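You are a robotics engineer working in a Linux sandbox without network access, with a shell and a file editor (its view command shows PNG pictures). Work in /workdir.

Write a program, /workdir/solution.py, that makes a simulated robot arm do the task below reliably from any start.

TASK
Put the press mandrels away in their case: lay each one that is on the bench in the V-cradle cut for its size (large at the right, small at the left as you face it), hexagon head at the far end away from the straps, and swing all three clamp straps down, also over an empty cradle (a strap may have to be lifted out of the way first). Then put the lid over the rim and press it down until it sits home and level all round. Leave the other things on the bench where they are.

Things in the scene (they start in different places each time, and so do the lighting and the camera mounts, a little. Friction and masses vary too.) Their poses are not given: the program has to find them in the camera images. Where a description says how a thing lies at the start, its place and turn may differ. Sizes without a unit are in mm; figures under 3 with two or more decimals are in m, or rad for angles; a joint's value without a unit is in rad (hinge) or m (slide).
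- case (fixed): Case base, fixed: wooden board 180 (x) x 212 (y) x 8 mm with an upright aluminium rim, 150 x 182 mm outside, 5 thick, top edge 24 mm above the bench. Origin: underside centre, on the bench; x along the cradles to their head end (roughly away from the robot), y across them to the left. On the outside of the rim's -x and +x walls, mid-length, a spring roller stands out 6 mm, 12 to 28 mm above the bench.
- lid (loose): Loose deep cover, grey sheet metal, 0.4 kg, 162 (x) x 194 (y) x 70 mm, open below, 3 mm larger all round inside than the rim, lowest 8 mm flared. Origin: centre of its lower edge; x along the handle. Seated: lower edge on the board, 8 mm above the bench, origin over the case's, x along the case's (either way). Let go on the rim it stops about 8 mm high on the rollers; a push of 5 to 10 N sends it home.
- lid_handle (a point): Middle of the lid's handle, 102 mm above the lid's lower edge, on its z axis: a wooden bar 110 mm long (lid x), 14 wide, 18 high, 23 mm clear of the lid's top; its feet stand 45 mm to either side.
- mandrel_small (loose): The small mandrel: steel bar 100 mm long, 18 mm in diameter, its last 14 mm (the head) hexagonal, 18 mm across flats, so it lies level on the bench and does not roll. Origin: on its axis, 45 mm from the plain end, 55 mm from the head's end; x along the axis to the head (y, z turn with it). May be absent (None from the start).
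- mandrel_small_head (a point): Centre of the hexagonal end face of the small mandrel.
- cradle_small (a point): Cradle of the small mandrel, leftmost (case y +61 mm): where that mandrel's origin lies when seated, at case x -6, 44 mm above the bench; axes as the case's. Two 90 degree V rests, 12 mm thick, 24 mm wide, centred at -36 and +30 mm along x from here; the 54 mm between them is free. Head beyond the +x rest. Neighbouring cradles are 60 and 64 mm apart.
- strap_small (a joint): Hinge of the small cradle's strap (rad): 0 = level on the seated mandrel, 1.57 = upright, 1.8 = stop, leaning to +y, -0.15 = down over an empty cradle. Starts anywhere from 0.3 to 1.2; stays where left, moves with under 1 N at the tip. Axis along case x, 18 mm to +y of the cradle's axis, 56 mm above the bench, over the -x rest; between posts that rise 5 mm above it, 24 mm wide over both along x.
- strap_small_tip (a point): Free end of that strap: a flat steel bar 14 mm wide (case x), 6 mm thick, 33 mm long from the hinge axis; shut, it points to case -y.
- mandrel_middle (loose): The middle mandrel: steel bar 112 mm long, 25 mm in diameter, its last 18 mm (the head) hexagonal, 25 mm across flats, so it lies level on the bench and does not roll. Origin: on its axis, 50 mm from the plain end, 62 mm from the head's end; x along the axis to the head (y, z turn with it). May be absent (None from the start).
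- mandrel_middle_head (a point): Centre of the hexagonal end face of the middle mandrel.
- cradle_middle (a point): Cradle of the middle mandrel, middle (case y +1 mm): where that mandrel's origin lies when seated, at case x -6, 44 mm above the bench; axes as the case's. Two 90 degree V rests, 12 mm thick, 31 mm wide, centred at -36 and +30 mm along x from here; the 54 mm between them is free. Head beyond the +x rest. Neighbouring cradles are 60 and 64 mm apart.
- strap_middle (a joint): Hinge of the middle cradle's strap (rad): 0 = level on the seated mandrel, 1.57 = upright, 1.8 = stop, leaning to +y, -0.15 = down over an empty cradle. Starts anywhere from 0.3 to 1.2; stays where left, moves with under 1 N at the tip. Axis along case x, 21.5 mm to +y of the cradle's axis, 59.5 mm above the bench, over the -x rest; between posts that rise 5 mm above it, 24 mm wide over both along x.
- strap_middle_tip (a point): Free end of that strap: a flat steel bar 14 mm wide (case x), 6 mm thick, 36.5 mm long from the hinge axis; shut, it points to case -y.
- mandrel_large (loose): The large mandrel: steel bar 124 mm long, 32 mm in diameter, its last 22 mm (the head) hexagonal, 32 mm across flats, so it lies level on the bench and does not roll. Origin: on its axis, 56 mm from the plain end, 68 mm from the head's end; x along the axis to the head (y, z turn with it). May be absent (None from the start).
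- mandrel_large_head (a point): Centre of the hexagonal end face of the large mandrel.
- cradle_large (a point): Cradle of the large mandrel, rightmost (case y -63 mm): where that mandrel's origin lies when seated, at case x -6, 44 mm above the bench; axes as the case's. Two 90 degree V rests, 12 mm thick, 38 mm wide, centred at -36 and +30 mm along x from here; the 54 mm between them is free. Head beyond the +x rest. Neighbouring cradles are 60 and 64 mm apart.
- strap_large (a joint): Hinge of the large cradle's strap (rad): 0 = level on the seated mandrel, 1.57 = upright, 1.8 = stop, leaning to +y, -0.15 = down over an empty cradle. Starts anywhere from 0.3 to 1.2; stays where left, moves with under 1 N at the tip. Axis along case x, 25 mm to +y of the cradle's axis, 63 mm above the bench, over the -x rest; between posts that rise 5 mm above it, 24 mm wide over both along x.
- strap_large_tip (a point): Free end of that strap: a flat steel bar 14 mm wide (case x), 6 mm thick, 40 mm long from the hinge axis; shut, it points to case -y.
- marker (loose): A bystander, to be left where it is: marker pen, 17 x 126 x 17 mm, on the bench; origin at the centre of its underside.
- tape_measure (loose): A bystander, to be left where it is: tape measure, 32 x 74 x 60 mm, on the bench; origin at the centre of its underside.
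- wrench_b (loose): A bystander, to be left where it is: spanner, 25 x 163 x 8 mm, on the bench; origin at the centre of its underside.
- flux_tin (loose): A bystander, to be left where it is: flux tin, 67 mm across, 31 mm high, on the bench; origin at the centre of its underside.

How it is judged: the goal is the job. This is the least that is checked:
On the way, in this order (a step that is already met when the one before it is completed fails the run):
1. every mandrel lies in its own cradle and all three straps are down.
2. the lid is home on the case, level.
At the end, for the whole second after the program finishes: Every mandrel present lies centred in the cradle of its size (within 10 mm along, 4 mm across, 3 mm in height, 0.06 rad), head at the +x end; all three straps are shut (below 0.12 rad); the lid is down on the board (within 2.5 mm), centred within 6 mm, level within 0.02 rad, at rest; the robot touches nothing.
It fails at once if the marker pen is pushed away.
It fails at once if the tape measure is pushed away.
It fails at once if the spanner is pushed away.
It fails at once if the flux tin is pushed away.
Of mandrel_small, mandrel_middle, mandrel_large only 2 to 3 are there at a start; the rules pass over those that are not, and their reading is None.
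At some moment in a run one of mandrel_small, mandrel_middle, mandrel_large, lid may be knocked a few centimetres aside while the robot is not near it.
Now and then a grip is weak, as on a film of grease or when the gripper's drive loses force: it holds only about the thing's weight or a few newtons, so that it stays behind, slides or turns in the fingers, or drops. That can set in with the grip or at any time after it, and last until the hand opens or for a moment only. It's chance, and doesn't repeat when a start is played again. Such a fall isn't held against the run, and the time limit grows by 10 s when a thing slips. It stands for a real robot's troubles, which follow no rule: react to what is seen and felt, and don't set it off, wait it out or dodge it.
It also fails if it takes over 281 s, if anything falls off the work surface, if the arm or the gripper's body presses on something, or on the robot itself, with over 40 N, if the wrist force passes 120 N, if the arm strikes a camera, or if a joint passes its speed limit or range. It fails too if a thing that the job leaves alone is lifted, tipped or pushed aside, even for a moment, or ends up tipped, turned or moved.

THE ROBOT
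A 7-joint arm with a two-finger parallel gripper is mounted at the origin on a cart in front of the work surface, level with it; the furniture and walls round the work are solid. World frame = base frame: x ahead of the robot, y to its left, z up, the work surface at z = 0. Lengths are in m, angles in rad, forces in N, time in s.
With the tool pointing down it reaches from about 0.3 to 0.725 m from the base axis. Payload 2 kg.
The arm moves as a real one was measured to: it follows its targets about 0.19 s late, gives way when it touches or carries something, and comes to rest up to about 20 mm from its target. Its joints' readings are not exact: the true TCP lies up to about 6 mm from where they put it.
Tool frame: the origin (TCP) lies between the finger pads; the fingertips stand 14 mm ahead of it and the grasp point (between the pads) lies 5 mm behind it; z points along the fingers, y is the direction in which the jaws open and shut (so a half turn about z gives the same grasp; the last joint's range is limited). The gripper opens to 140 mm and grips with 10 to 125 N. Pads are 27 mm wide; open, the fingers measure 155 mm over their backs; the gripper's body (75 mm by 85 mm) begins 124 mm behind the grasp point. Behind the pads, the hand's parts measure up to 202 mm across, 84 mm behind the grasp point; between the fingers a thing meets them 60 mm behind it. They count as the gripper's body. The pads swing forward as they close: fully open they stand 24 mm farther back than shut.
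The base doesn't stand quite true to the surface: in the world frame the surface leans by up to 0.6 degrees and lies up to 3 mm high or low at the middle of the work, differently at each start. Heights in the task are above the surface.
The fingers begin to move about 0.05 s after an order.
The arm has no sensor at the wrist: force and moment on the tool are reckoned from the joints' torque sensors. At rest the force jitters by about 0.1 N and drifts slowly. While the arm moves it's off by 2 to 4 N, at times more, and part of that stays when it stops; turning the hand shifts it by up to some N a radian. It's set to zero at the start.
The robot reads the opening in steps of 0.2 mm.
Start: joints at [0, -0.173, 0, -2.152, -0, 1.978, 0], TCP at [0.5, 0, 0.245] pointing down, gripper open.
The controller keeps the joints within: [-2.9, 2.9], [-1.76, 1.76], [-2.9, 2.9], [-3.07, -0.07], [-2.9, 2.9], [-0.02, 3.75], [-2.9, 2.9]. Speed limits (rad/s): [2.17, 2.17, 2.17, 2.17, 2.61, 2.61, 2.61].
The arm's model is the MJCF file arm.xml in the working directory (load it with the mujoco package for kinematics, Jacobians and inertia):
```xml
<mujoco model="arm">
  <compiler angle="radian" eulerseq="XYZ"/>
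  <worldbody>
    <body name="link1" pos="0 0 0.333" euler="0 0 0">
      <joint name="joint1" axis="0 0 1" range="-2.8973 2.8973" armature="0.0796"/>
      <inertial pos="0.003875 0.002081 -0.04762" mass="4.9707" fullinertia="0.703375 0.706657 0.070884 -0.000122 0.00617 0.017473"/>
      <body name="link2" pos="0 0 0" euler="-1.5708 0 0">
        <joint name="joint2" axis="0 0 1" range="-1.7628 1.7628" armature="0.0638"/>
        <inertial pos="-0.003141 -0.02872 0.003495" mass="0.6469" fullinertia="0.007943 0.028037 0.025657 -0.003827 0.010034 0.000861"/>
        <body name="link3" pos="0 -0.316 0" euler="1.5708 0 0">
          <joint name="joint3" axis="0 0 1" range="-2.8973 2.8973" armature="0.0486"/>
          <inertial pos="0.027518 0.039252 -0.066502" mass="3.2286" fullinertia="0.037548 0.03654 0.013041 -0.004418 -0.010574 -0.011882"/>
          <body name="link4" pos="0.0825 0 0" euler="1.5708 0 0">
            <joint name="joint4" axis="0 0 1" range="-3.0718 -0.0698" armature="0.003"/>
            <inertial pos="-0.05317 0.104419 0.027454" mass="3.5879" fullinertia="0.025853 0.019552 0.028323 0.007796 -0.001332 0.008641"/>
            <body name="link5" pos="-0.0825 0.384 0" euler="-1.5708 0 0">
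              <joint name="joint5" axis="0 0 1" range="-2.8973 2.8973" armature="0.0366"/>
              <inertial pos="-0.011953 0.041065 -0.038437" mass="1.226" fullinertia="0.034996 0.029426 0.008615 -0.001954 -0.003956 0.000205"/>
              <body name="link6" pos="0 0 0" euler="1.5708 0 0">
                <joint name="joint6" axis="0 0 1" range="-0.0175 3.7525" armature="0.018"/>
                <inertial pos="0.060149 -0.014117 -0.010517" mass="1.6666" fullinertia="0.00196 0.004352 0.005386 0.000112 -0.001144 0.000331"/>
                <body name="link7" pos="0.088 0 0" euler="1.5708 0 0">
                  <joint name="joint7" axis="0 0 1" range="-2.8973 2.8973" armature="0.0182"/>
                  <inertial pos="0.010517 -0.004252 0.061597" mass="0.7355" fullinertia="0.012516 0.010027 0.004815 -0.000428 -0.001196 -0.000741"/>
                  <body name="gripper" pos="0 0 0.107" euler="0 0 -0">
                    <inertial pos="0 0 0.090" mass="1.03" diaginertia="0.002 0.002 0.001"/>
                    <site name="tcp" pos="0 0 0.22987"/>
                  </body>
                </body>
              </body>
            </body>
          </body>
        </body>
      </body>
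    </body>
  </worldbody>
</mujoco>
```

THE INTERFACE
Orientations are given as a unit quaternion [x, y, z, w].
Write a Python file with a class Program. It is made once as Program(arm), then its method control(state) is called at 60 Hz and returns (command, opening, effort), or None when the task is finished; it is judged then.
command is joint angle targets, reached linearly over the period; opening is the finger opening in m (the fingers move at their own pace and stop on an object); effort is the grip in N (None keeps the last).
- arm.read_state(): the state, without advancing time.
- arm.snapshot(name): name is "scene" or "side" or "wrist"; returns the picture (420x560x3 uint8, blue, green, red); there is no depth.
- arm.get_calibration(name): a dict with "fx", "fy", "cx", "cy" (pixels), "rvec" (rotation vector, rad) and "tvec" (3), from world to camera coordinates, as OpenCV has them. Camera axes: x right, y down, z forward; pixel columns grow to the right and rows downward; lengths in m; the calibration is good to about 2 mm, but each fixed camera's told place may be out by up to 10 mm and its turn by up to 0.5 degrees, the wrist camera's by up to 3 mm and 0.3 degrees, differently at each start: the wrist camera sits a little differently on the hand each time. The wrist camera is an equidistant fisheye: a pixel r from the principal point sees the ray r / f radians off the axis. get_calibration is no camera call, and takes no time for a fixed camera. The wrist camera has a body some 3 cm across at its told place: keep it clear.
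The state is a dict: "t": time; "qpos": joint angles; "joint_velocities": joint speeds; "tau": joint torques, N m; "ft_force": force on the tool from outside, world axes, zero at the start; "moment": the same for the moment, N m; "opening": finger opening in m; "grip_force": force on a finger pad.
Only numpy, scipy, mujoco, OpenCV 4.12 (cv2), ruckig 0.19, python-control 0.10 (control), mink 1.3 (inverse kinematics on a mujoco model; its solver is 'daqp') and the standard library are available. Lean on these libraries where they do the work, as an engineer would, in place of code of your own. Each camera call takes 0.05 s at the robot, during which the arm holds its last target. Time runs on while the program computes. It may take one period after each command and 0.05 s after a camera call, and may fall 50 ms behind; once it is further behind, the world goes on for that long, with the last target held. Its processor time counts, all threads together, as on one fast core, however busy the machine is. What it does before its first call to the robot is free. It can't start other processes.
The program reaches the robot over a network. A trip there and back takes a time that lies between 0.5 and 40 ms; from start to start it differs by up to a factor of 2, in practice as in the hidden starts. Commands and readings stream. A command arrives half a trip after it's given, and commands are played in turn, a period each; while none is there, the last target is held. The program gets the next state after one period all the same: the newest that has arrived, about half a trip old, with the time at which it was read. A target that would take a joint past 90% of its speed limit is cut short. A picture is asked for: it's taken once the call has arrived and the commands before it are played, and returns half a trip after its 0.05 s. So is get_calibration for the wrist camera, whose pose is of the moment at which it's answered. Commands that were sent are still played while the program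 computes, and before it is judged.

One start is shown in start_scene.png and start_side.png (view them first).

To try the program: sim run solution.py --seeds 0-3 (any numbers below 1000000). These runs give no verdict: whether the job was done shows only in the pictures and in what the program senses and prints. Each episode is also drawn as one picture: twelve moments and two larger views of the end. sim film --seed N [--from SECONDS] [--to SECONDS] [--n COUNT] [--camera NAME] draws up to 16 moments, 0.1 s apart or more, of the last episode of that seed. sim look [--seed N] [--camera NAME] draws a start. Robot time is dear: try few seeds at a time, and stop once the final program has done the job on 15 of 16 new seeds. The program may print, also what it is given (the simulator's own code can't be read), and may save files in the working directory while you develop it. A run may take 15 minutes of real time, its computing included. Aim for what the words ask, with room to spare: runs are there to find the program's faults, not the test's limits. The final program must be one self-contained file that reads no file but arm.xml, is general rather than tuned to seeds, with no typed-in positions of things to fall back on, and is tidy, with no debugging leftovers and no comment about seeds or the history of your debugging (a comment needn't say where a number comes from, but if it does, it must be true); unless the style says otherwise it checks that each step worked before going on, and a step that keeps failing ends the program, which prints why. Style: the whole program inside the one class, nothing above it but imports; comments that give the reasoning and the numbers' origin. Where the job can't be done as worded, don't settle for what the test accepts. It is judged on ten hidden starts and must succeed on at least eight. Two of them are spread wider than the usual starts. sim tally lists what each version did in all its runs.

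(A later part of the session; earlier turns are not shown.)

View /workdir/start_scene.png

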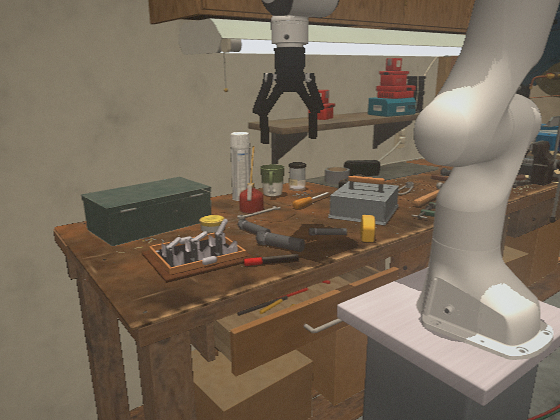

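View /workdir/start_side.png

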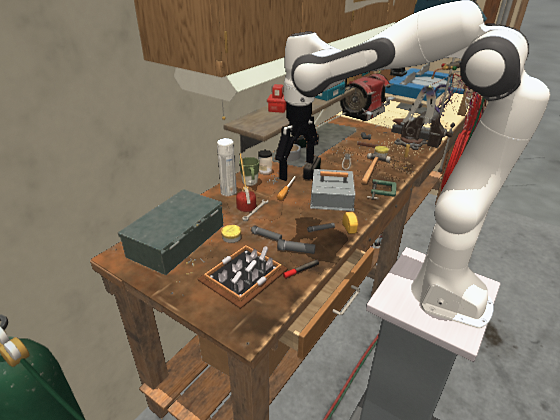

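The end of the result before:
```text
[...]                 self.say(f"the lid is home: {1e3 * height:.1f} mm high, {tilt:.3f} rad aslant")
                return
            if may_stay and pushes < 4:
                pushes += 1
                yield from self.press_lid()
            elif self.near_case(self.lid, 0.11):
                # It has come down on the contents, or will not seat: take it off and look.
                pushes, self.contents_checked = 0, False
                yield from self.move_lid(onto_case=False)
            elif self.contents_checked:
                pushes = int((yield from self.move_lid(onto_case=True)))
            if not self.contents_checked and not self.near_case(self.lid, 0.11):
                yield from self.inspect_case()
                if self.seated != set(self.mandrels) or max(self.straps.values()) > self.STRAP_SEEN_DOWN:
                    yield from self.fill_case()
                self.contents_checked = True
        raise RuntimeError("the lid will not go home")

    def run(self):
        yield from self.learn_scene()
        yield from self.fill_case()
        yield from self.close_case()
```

```bash
cd /workdir && sim run solution.py --seeds 1008-1015 2>&1 | tail -120
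```

```text
seed 1008: ran (111.77 s, 2.48 s of it while the program computed)
  peaks (forces smoothed over 0.04 s; joint_speed as a share of its limit): {'wrist_N': 26.95, 'joint_speed': 0.55}
  printed:
      11.8 s  mandrels on the bench: small, large
      44.7 s  the small mandrel is in its cradle
      65.3 s  the large mandrel is in its cradle
     110.3 s  the lid is home: 1.5 mm high, 0.010 rad aslant
seed 1009: ran (137.55 s, 2.83 s of it while the program computed)
  peaks (forces smoothed over 0.04 s; joint_speed as a share of its limit): {'wrist_N': 27.35, 'joint_speed': 0.67}
  printed:
      12.1 s  mandrels on the bench: small, middle, large
      48.2 s  the small mandrel is in its cradle
      68.2 s  the middle mandrel is in its cradle
      89.3 s  the large mandrel is in its cradle
     136.1 s  the lid is home: -0.2 mm high, 0.007 rad aslant
seed 1010: ran (111.76 s, 2.58 s of it while the program computed)
  peaks (forces smoothed over 0.04 s; joint_speed as a share of its limit): {'wrist_N': 26.01, 'joint_speed': 0.63}
  printed:
      11.9 s  mandrels on the bench: small, middle
      45.5 s  the small mandrel is in its cradle
      65.3 s  the middle mandrel is in its cradle
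     110.3 s  the lid is home: 0.6 mm high, 0.008 rad aslant
seed 1011: ran (132.52 s, 2.7 s of it while the program computed)
  peaks (forces smoothed over 0.04 s; joint_speed as a share of its limit): {'wrist_N': 26.58, 'joint_speed': 0.56}
  printed:
      12.2 s  mandrels on the bench: small, middle, large
      50.5 s  the small mandrel is in its cradle
      70.5 s  the middle mandrel is in its cradle
      91.4 s  the large mandrel is in its cradle
     131.1 s  the lid is home: -0.4 mm high, 0.005 rad aslant
seed 1012: ran (128.82 s, 2.7 s of it while the program computed)
  peaks (forces smoothed over 0.04 s; joint_speed as a share of its limit): {'wrist_N': 26.9, 'joint_speed': 0.62}
  printed:
      11.8 s  mandrels on the bench: small, middle, large
      48.6 s  the small mandrel is in its cradle
      68.6 s  the middle mandrel is in its cradle
      88.4 s  the large mandrel is in its cradle
     127.4 s  the lid is home: 1.3 mm high, 0.009 rad aslant
seed 1013: ran (140.77 s, 2.95 s of it while the program computed)
  peaks (forces smoothed over 0.04 s; joint_speed as a share of its limit): {'wrist_N': 28.66, 'joint_speed': 0.59}
  printed:
      11.9 s  mandrels on the bench: small, large, middle
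      49.3 s  the small mandrel is in its cradle
      58.6 s  no firm hold on the middle mandrel
      79.3 s  the middle mandrel is in its cradle
      99.1 s  the large mandrel is in its cradle
     139.3 s  the lid is home: 1.0 mm high, 0.003 rad aslant
seed 1014: ran (139.77 s, 2.61 s of it while the program computed)
  peaks (forces smoothed over 0.04 s; joint_speed as a share of its limit): {'wrist_N': 27.03, 'joint_speed': 0.68}
  printed:
      11.9 s  mandrels on the bench: small, middle, large
      51.5 s  the small mandrel is in its cradle
      71.6 s  the middle mandrel is in its cradle
      98.4 s  the large mandrel is in its cradle
     138.3 s  the lid is home: 0.3 mm high, 0.007 rad aslant
seed 1015: ran (136.67 s, 2.75 s of it while the program computed)
  peaks (forces smoothed over 0.04 s; joint_speed as a share of its limit): {'wrist_N': 29.21, 'joint_speed': 0.54}
  printed:
      12.1 s  mandrels on the bench: small, middle, large
      48.9 s  the small mandrel is in its cradle
      67.2 s  the middle mandrel is in its cradle
      88.3 s  the large mandrel is in its cradle
     135.2 s  the lid is home: 0.1 mm high, 0.005 rad aslant
seed 1008 drawn, picture: /workdir/pics/film_39_1008.png
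seed 1009 drawn, picture: /workdir/pics/film_39_1009.png
seed 1010 drawn, picture: /workdir/pics/film_39_1010.png
seed 1011 drawn, picture: /workdir/pics/film_39_1011.png
seed 1012 drawn, picture: /workdir/pics/film_39_1012.png
seed 1013 drawn, picture: /workdir/pics/film_39_1013.png
seed 1014 drawn, picture: /workdir/pics/film_39_1014.png
seed 1015 drawn, picture: /workdir/pics/film_39_1015.png
8 run
```

View /workdir/pics/film_39_1008.png

```bash
cd /workdir && sim tally; sim film --help; python -c "
import cv2;print(cv2.imread('pics/film_39_1008.png').shape)"
```

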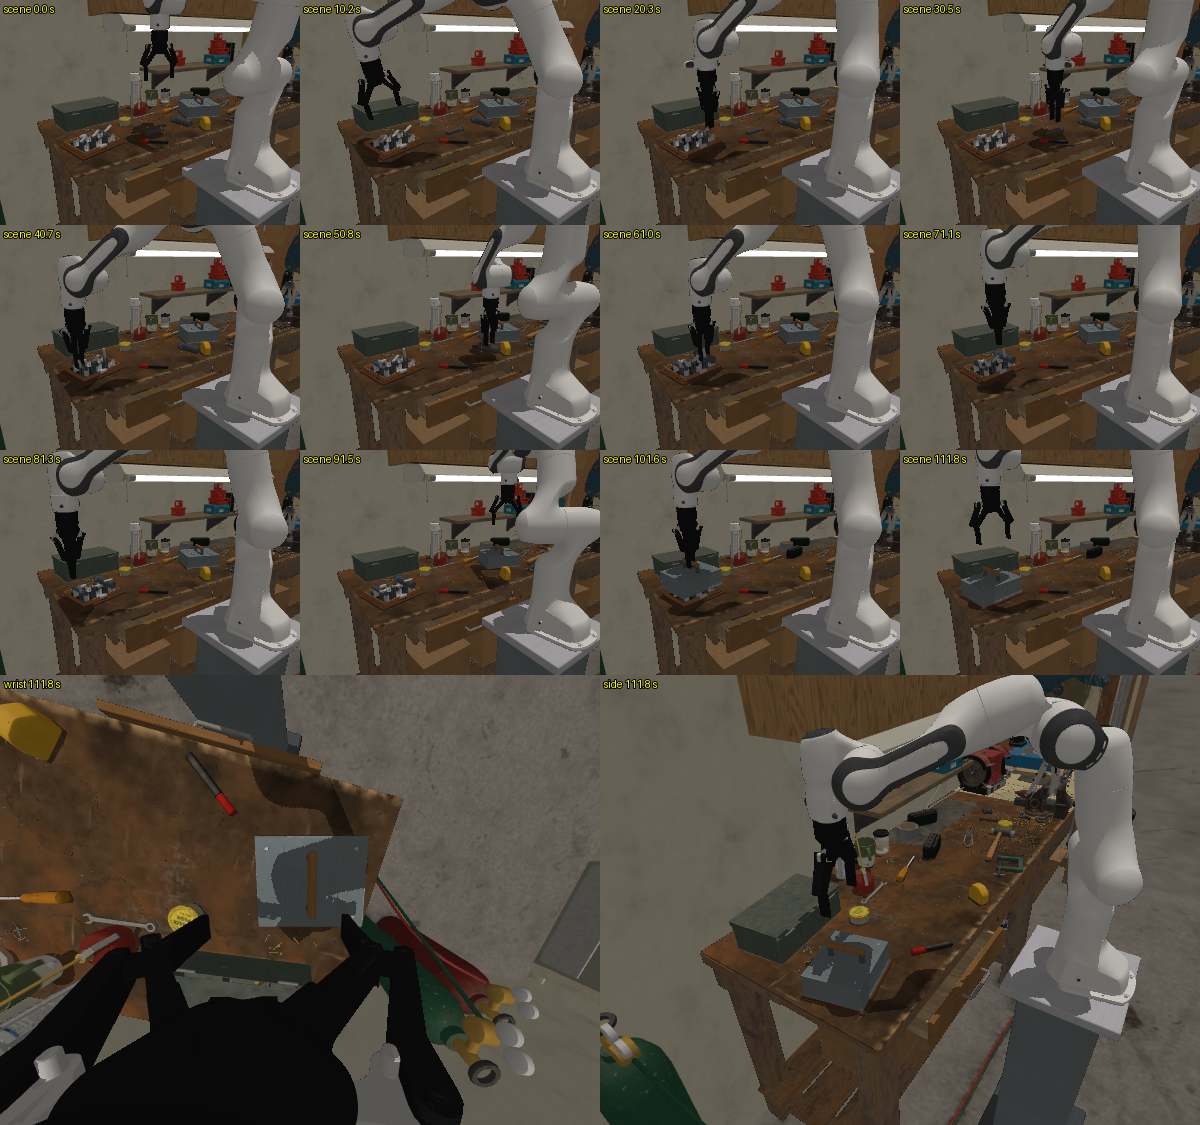

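```text
versions 1-3: 3 runs
version 4, dev/run_b.py: 1 runs, on seeds 3; peak wrist force 10 N, highest fall 94 mm, largest shift of a thing to be left alone 23 mm
version 5, dev/run_c.py: 3 runs, on seeds 3-5; peak wrist force 29 N, highest fall 0 mm, largest shift of a thing to be left alone 23 mm
version 6, dev/run_d.py: 3 runs, on seeds 0-2; peak wrist force 27 N, highest fall 0 mm, largest shift of a thing to be left alone 0 mm
version 7, dev/run_e.py: 2 runs, on seeds 1-2; peak wrist force 29 N, highest fall 0 mm, largest shift of a thing to be left alone 0 mm
version 8, dev/run_f.py: 1 runs, on seeds 4; peak wrist force 28 N, highest fall 59 mm, largest shift of a thing to be left alone 0 mm
version 9, dev/run_g.py: 2 runs, on seeds 7-8; peak wrist force 27 N, highest fall 96 mm, largest shift of a thing to be left alone 0 mm
version 10, dev/run_h.py: 2 runs, on seeds 9,13; peak wrist force 30 N, highest fall 51 mm, largest shift of a thing to be left alone 13 mm
version 11, dev/run_i.py: 4 runs, on seeds 20,24,30,33; peak wrist force 29 N, highest fall 0 mm, largest shift of a thing to be left alone 0 mm
version 12, dev/run_j.py: 1 runs, on seeds 12; peak wrist force 28 N, highest fall 61 mm, largest shift of a thing to be left alone 0 mm
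version 13, dev/run_k.py: 1 runs, on seeds 17; peak wrist force 28 N, highest fall 0 mm, largest shift of a thing to be left alone 0 mm
version 14, solution.py: 8 runs, on seeds 1000-1007; peak wrist force 29 N, highest fall 0 mm, largest shift of a thing to be left alone 0 mm
version 15, solution.py as it stands: 8 runs, on seeds 1008-1015; peak wrist force 29 N, highest fall 0 mm, largest shift of a thing to be left alone 0 mm
usage: sim film [-h] [--seed SEED] [--from START] [--to STOP] [--n N]
                [--camera CAMERA]

options:
  -h, --help       show this help message and exit
  --seed SEED
  --from START
  --to STOP
  --n N
  --camera CAMERA
(1125, 1200, 3)
```

```bash
cd /workdir && ls -t pics | head -60; ls data; sim film --seed 3 --n 16 --camera side; sim film --seed 9 --n 16 --camera side; sim film --seed 13 --n 16 --camera side; cat dev/off.py dev/wrap.py dev/inj_l.py
```

```text
film_39_1015.png
film_39_1014.png
film_39_1013.png
film_39_1012.png
film_39_1011.png
film_39_1010.png
film_39_1009.png
film_39_1008.png
part_10_1007.png
part_9_1006.png
part_8_1005.png
part_7_1004.png
part_6_1003.png
part_5_1002.png
part_4_1001.png
part_3_1000.png
film_31_1007.png
film_31_1006.png
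film_31_1005.png
film_31_1004.png
film_31_1003.png
film_31_1002.png
film_31_1001.png
film_31_1000.png
film_23_17.png
film_22_12.png
film_21_33.png
film_21_30.png
film_21_24.png
film_21_20.png
film_17_13.png
film_17_9.png
film_15_8.png
film_15_7.png
film_13_4.png
film_12_2.png
film_12_1.png
film_10_2.png
film_10_1.png
film_10_0.png
film_7_5.png
film_7_4.png
film_7_3.png
part_2_3.png
film_4_3.png
film_3_3.png
film_2_3.png
look_14.png
part_1_3.png
part_0_3.png
film_1_3.png
look_12.png
look_11.png
look_10.png
look_9.png
look_8.png
look_7.png
look_6.png
look_5.png
look_4.png
a_610186.pkl
b_610186.pkl
c_610186.pkl
c_615897.pkl
c_877852.pkl
chk_1000.png
chk_1001.png
chk_1002.png
chk_1003.png
chk_1004.png
chk_1005.png
chk_1006.png
chk_1007.png
d_146637.pkl
d_418214.pkl
d_723706.pkl
e_146637.pkl
e_723706.pkl
ex2_219079.pkl
f_877852.pkl
g_129175.pkl
g_484227.pkl
h_342688.pkl
h_548660.pkl
i_389829.pkl
i_490359.pkl
i_739333.pkl
i_814345.pkl
j_412137.pkl
k_628206.pkl
look
picture: /workdir/pics/part_11_3.png
picture: /workdir/pics/part_12_9.png
picture: /workdir/pics/part_13_13.png
import sys,pickle,glob,time,cv2,numpy as np
sys.path.insert(0,'/workdir'); from solution import Program
np.set_printoptions(precision=3,suppress=True,linewidth=170)
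class Arm:
    def __init__(s,st,c): s.st,s.c=st,c
    def read_state(s): return s.st
    def get_calibration(s,n): return s.c
def draw(p,im,v,pose,outline,col=(0,255,0),k=1):
    pts,px,n,_,seen=p.profiles(v,pose,outline,(0,))
    for u,s in zip(px,seen[:,0]):
        if s: cv2.circle(im,tuple(np.int32((u+.5)*k*8-4)),6,col,-1,cv2.LINE_AA,3)
def sheet(I,n,name='s.png'):
    I=list(I); I+=[I[0]*0]*(-len(I)%n); cv2.imwrite(name,np.vstack([np.hstack(I[i:i+n]) for i in range(0,len(I),n)]))
def load(tag):
    f=open(sorted(glob.glob(f'data/{tag}*.pkl'))[0],'rb'); V=[];L=[]
    while True:
        try: r=pickle.load(f)
        except Exception: break
        if r[0]=='init': p=Program(Arm(r[1],r[2]))
        elif r[0]=='view': V.append(r[1])
        else: L.append(r[1])
    told=p.mount; views=[]
    for v in V:
        p.mount=v['mount']; w=p.make_view(v['pic'],v['q'],v['op']); w.pic=v['pic']; w.d=v; views.append(w)
    p.told=told; p.case=V[-1]['case']; p.joint_offset=V[-1]['off']
    return p,views,np.vstack(L)
def crop(p,v,pose,k=3,r=120):
    u=np.int32(p.project(np.linalg.inv(p.camera(v))@pose,[(0,0,.03)])[0]); M=np.float32([[k,0,(r-u[0])*k],[0,k,(r-u[1])*k]])
    return cv2.warpAffine(v.pic,M,(2*r*k,2*r*k),flags=cv2.INTER_CUBIC),M
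def poly(p,im,M,v,pose,pts,col):
    px=p.project(np.linalg.inv(p.camera(v))@pose,pts)@M[:,:2].T+M[:,2]; cv2.polylines(im,[cv2.convexHull(np.int32(px))],True,col,1,cv2.LINE_AA)
def plot(L,t0=0,t1=999,name='w.png'):
    import matplotlib; matplotlib.use('Agg'); import matplotlib.pyplot as plt
    L=L[(L[:,0]>t0)&(L[:,0]<t1)]; f,a=plt.subplots(4,1,figsize=(18,11),sharex=True); t=L[:,0]
    a[0].plot(t,L[:,1:4]); a[1].plot(t,(L[:,1:4]-L[:,4:7])*1e3); a[1].set_ylim(-8,8); a[2].plot(t,L[:,7:10]); a[3].plot(t,L[:,10]*1e3,t,L[:,11],t,L[:,12]*20)
    for x in a: x.grid()
    plt.tight_layout(); plt.savefig(name,dpi=90)

import pickle, time, os, traceback
np.set_printoptions(precision=3, suppress=True, linewidth=170)
Base = Program
class Program(Base):
    def __init__(s, arm):
        c = arm.get_calibration('scene'); s.tag = '%s_%06d' % (TAG, int(abs(c['tvec'][0]) * 1e9) % 1000000)
        s.f = open('data/%s.pkl' % s.tag, 'wb'); s.buf = []; s.nv = 0
        super().__init__(arm); print('tag', s.tag); pickle.dump(('init', s.state, s.lens), s.f)
    def make_view(s, pic, q, op):
        pickle.dump(('view', dict(pic=pic, q=q, op=op, t=s.state['t'], case=s.case, mount=s.mount, off=s.joint_offset, mandrels=dict(s.mandrels), lid=s.lid)), s.f); s.f.flush(); s.nv += 1
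        return super().make_view(pic, q, op)
    def control(s, st):
        r = super().control(st)
        s.buf.append(np.r_[st['t'], s.tool()[:3, 3], s.fk(s.refs[0])[:3, 3], st['ft_force'], st['opening'], st['grip_force'], s.touching, st['qpos'], s.sent[-1], s.refs[0], s.bias, s.friction])
        if len(s.buf) >= 30 or r is None: pickle.dump(('log', np.array(s.buf)), s.f); s.f.flush(); s.buf = []
        return r
    def calibrate(s, v):
        r = super().calibrate(v); s.say(f'cal {r:.2f} case {s.case[:3,3]} yaw {s.yaw_of(s.case):.2f} n {s.case[:2,2]} dq {s.joint_offset*1e3}'); return r
    def inspect_case(s):
        r = yield from super().inspect_case(); s.say(f'[v{s.nv-1}] straps {np.array(list(s.straps.values()))} seated {s.seated}'); return r
    def press_strap(s, n):
        r = yield from super().press_strap(n); s.say(f'press {n} {r:.3f}'); return r
    def fit(s, *a, **k):
        s.lastfit = super().fit(*a, **k); return s.lastfit
    def check_hold(s, n, h):
        r = yield from super().check_hold(n, h); d = np.linalg.inv(s.tool() @ h) @ s.lastfit[0] if h is not None else np.eye(4)
        if s.lastfit[1] < .75 or abs(d[0,3]) > .0025: s.say(f'[v{s.nv-1}] hold {n} q {s.lastfit[1]:.2f} {d[:3,3]*1e3} pitch {d[2,0]:.2f} grip {s.state["grip_force"]:.0f}')
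        return r
    def plan_grasp(s, n, v):
        g, o = super().plan_grasp(n, v); d = np.linalg.inv(s.mandrels[n]) @ g; m = s.mandrels[n]
        s.say(f'[v{s.nv-1}] grasp {n} at {m[:3,3]} yaw {s.yaw_of(m):.2f} pitch {m[2,0]:.2f} shift {d[0,3]*1e3:.0f} roll {d[2,1]:.2f} flip {d[0,0]<0} slack {1e3*(o-2*s.MANDRELS[n].radius):.0f}'); return g, o
    def find_fallen(s, v, n, near):
        r = super().find_fallen(v, n, near); s.say(f'[v{s.nv-1}] fallen {n} {None if r is None else (np.linalg.inv(s.case)@r)[:3,[3,0]].T.ravel()}'); return r
    def locate_lid(s):
        yield from super().locate_lid(); s.say(f'[v{s.nv-1}] lid {s.lid[:3,3]} rel {(np.linalg.inv(s.case)@s.lid)[:3,3]*1e3} yaw {s.yaw_of(s.lid):.2f} n {s.lid[:2,2]}')
    def lies_home(s, v, n):
        s.lastfit = (np.eye(4), 0); r = super().lies_home(v, n)
        if s.lastfit[1] and (s.lastfit[1] < .75 or not r): d = np.linalg.inv(s.seat(n)) @ s.lastfit[0]; s.say(f'   home? {n} {r} q {s.lastfit[1]:.2f} {d[:3,3]*1e3} {d[1:3,0]}')
        return r
SALT,LID,NMAX=0,True,1

Wrapped = Program
class Program(Wrapped):
    """Test only: opens the fingers for a moment during the first carry of a thing."""
    def __init__(s, arm):
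        super().__init__(arm); s.rng = np.random.default_rng(int(s.tag[-6:]) + SALT); s.done = set(); s.left = 0; s.trig = None
    def control(s, st):
        r = super().control(st)
        if r is None: return r
        key = s.load
        if key and key not in s.done and (key == s.LID_WEIGHT) == LID and len(s.done) < NMAX:
            p = s.apply(np.linalg.inv(s.case), s.tool()[:3, 3])
            if s.trig is None:
                cy = 0 if LID else [m.cradle_y for m in s.MANDRELS.values() if m.weight == key][0]
                s.trig = (s.rng.uniform(-0.13, cy - 0.02), 1) if s.rng.random() < 0.9 else (cy - 0.01, s.rng.uniform(0.15, 0.2) if LID else s.rng.uniform(0.07, 0.13))
            if p[1] > s.trig[0] and p[2] < s.trig[1]:
                s.done.add(key); s.left = 18; s.trig = None; s.say(f'INJECT drop at {p}')
        if s.left: s.left -= 1; return r[0], s.grip_width + 0.012, r[2]
        return r
```

View /workdir/pics/part_11_3.png

View /workdir/pics/part_12_9.png

View /workdir/pics/part_13_13.png

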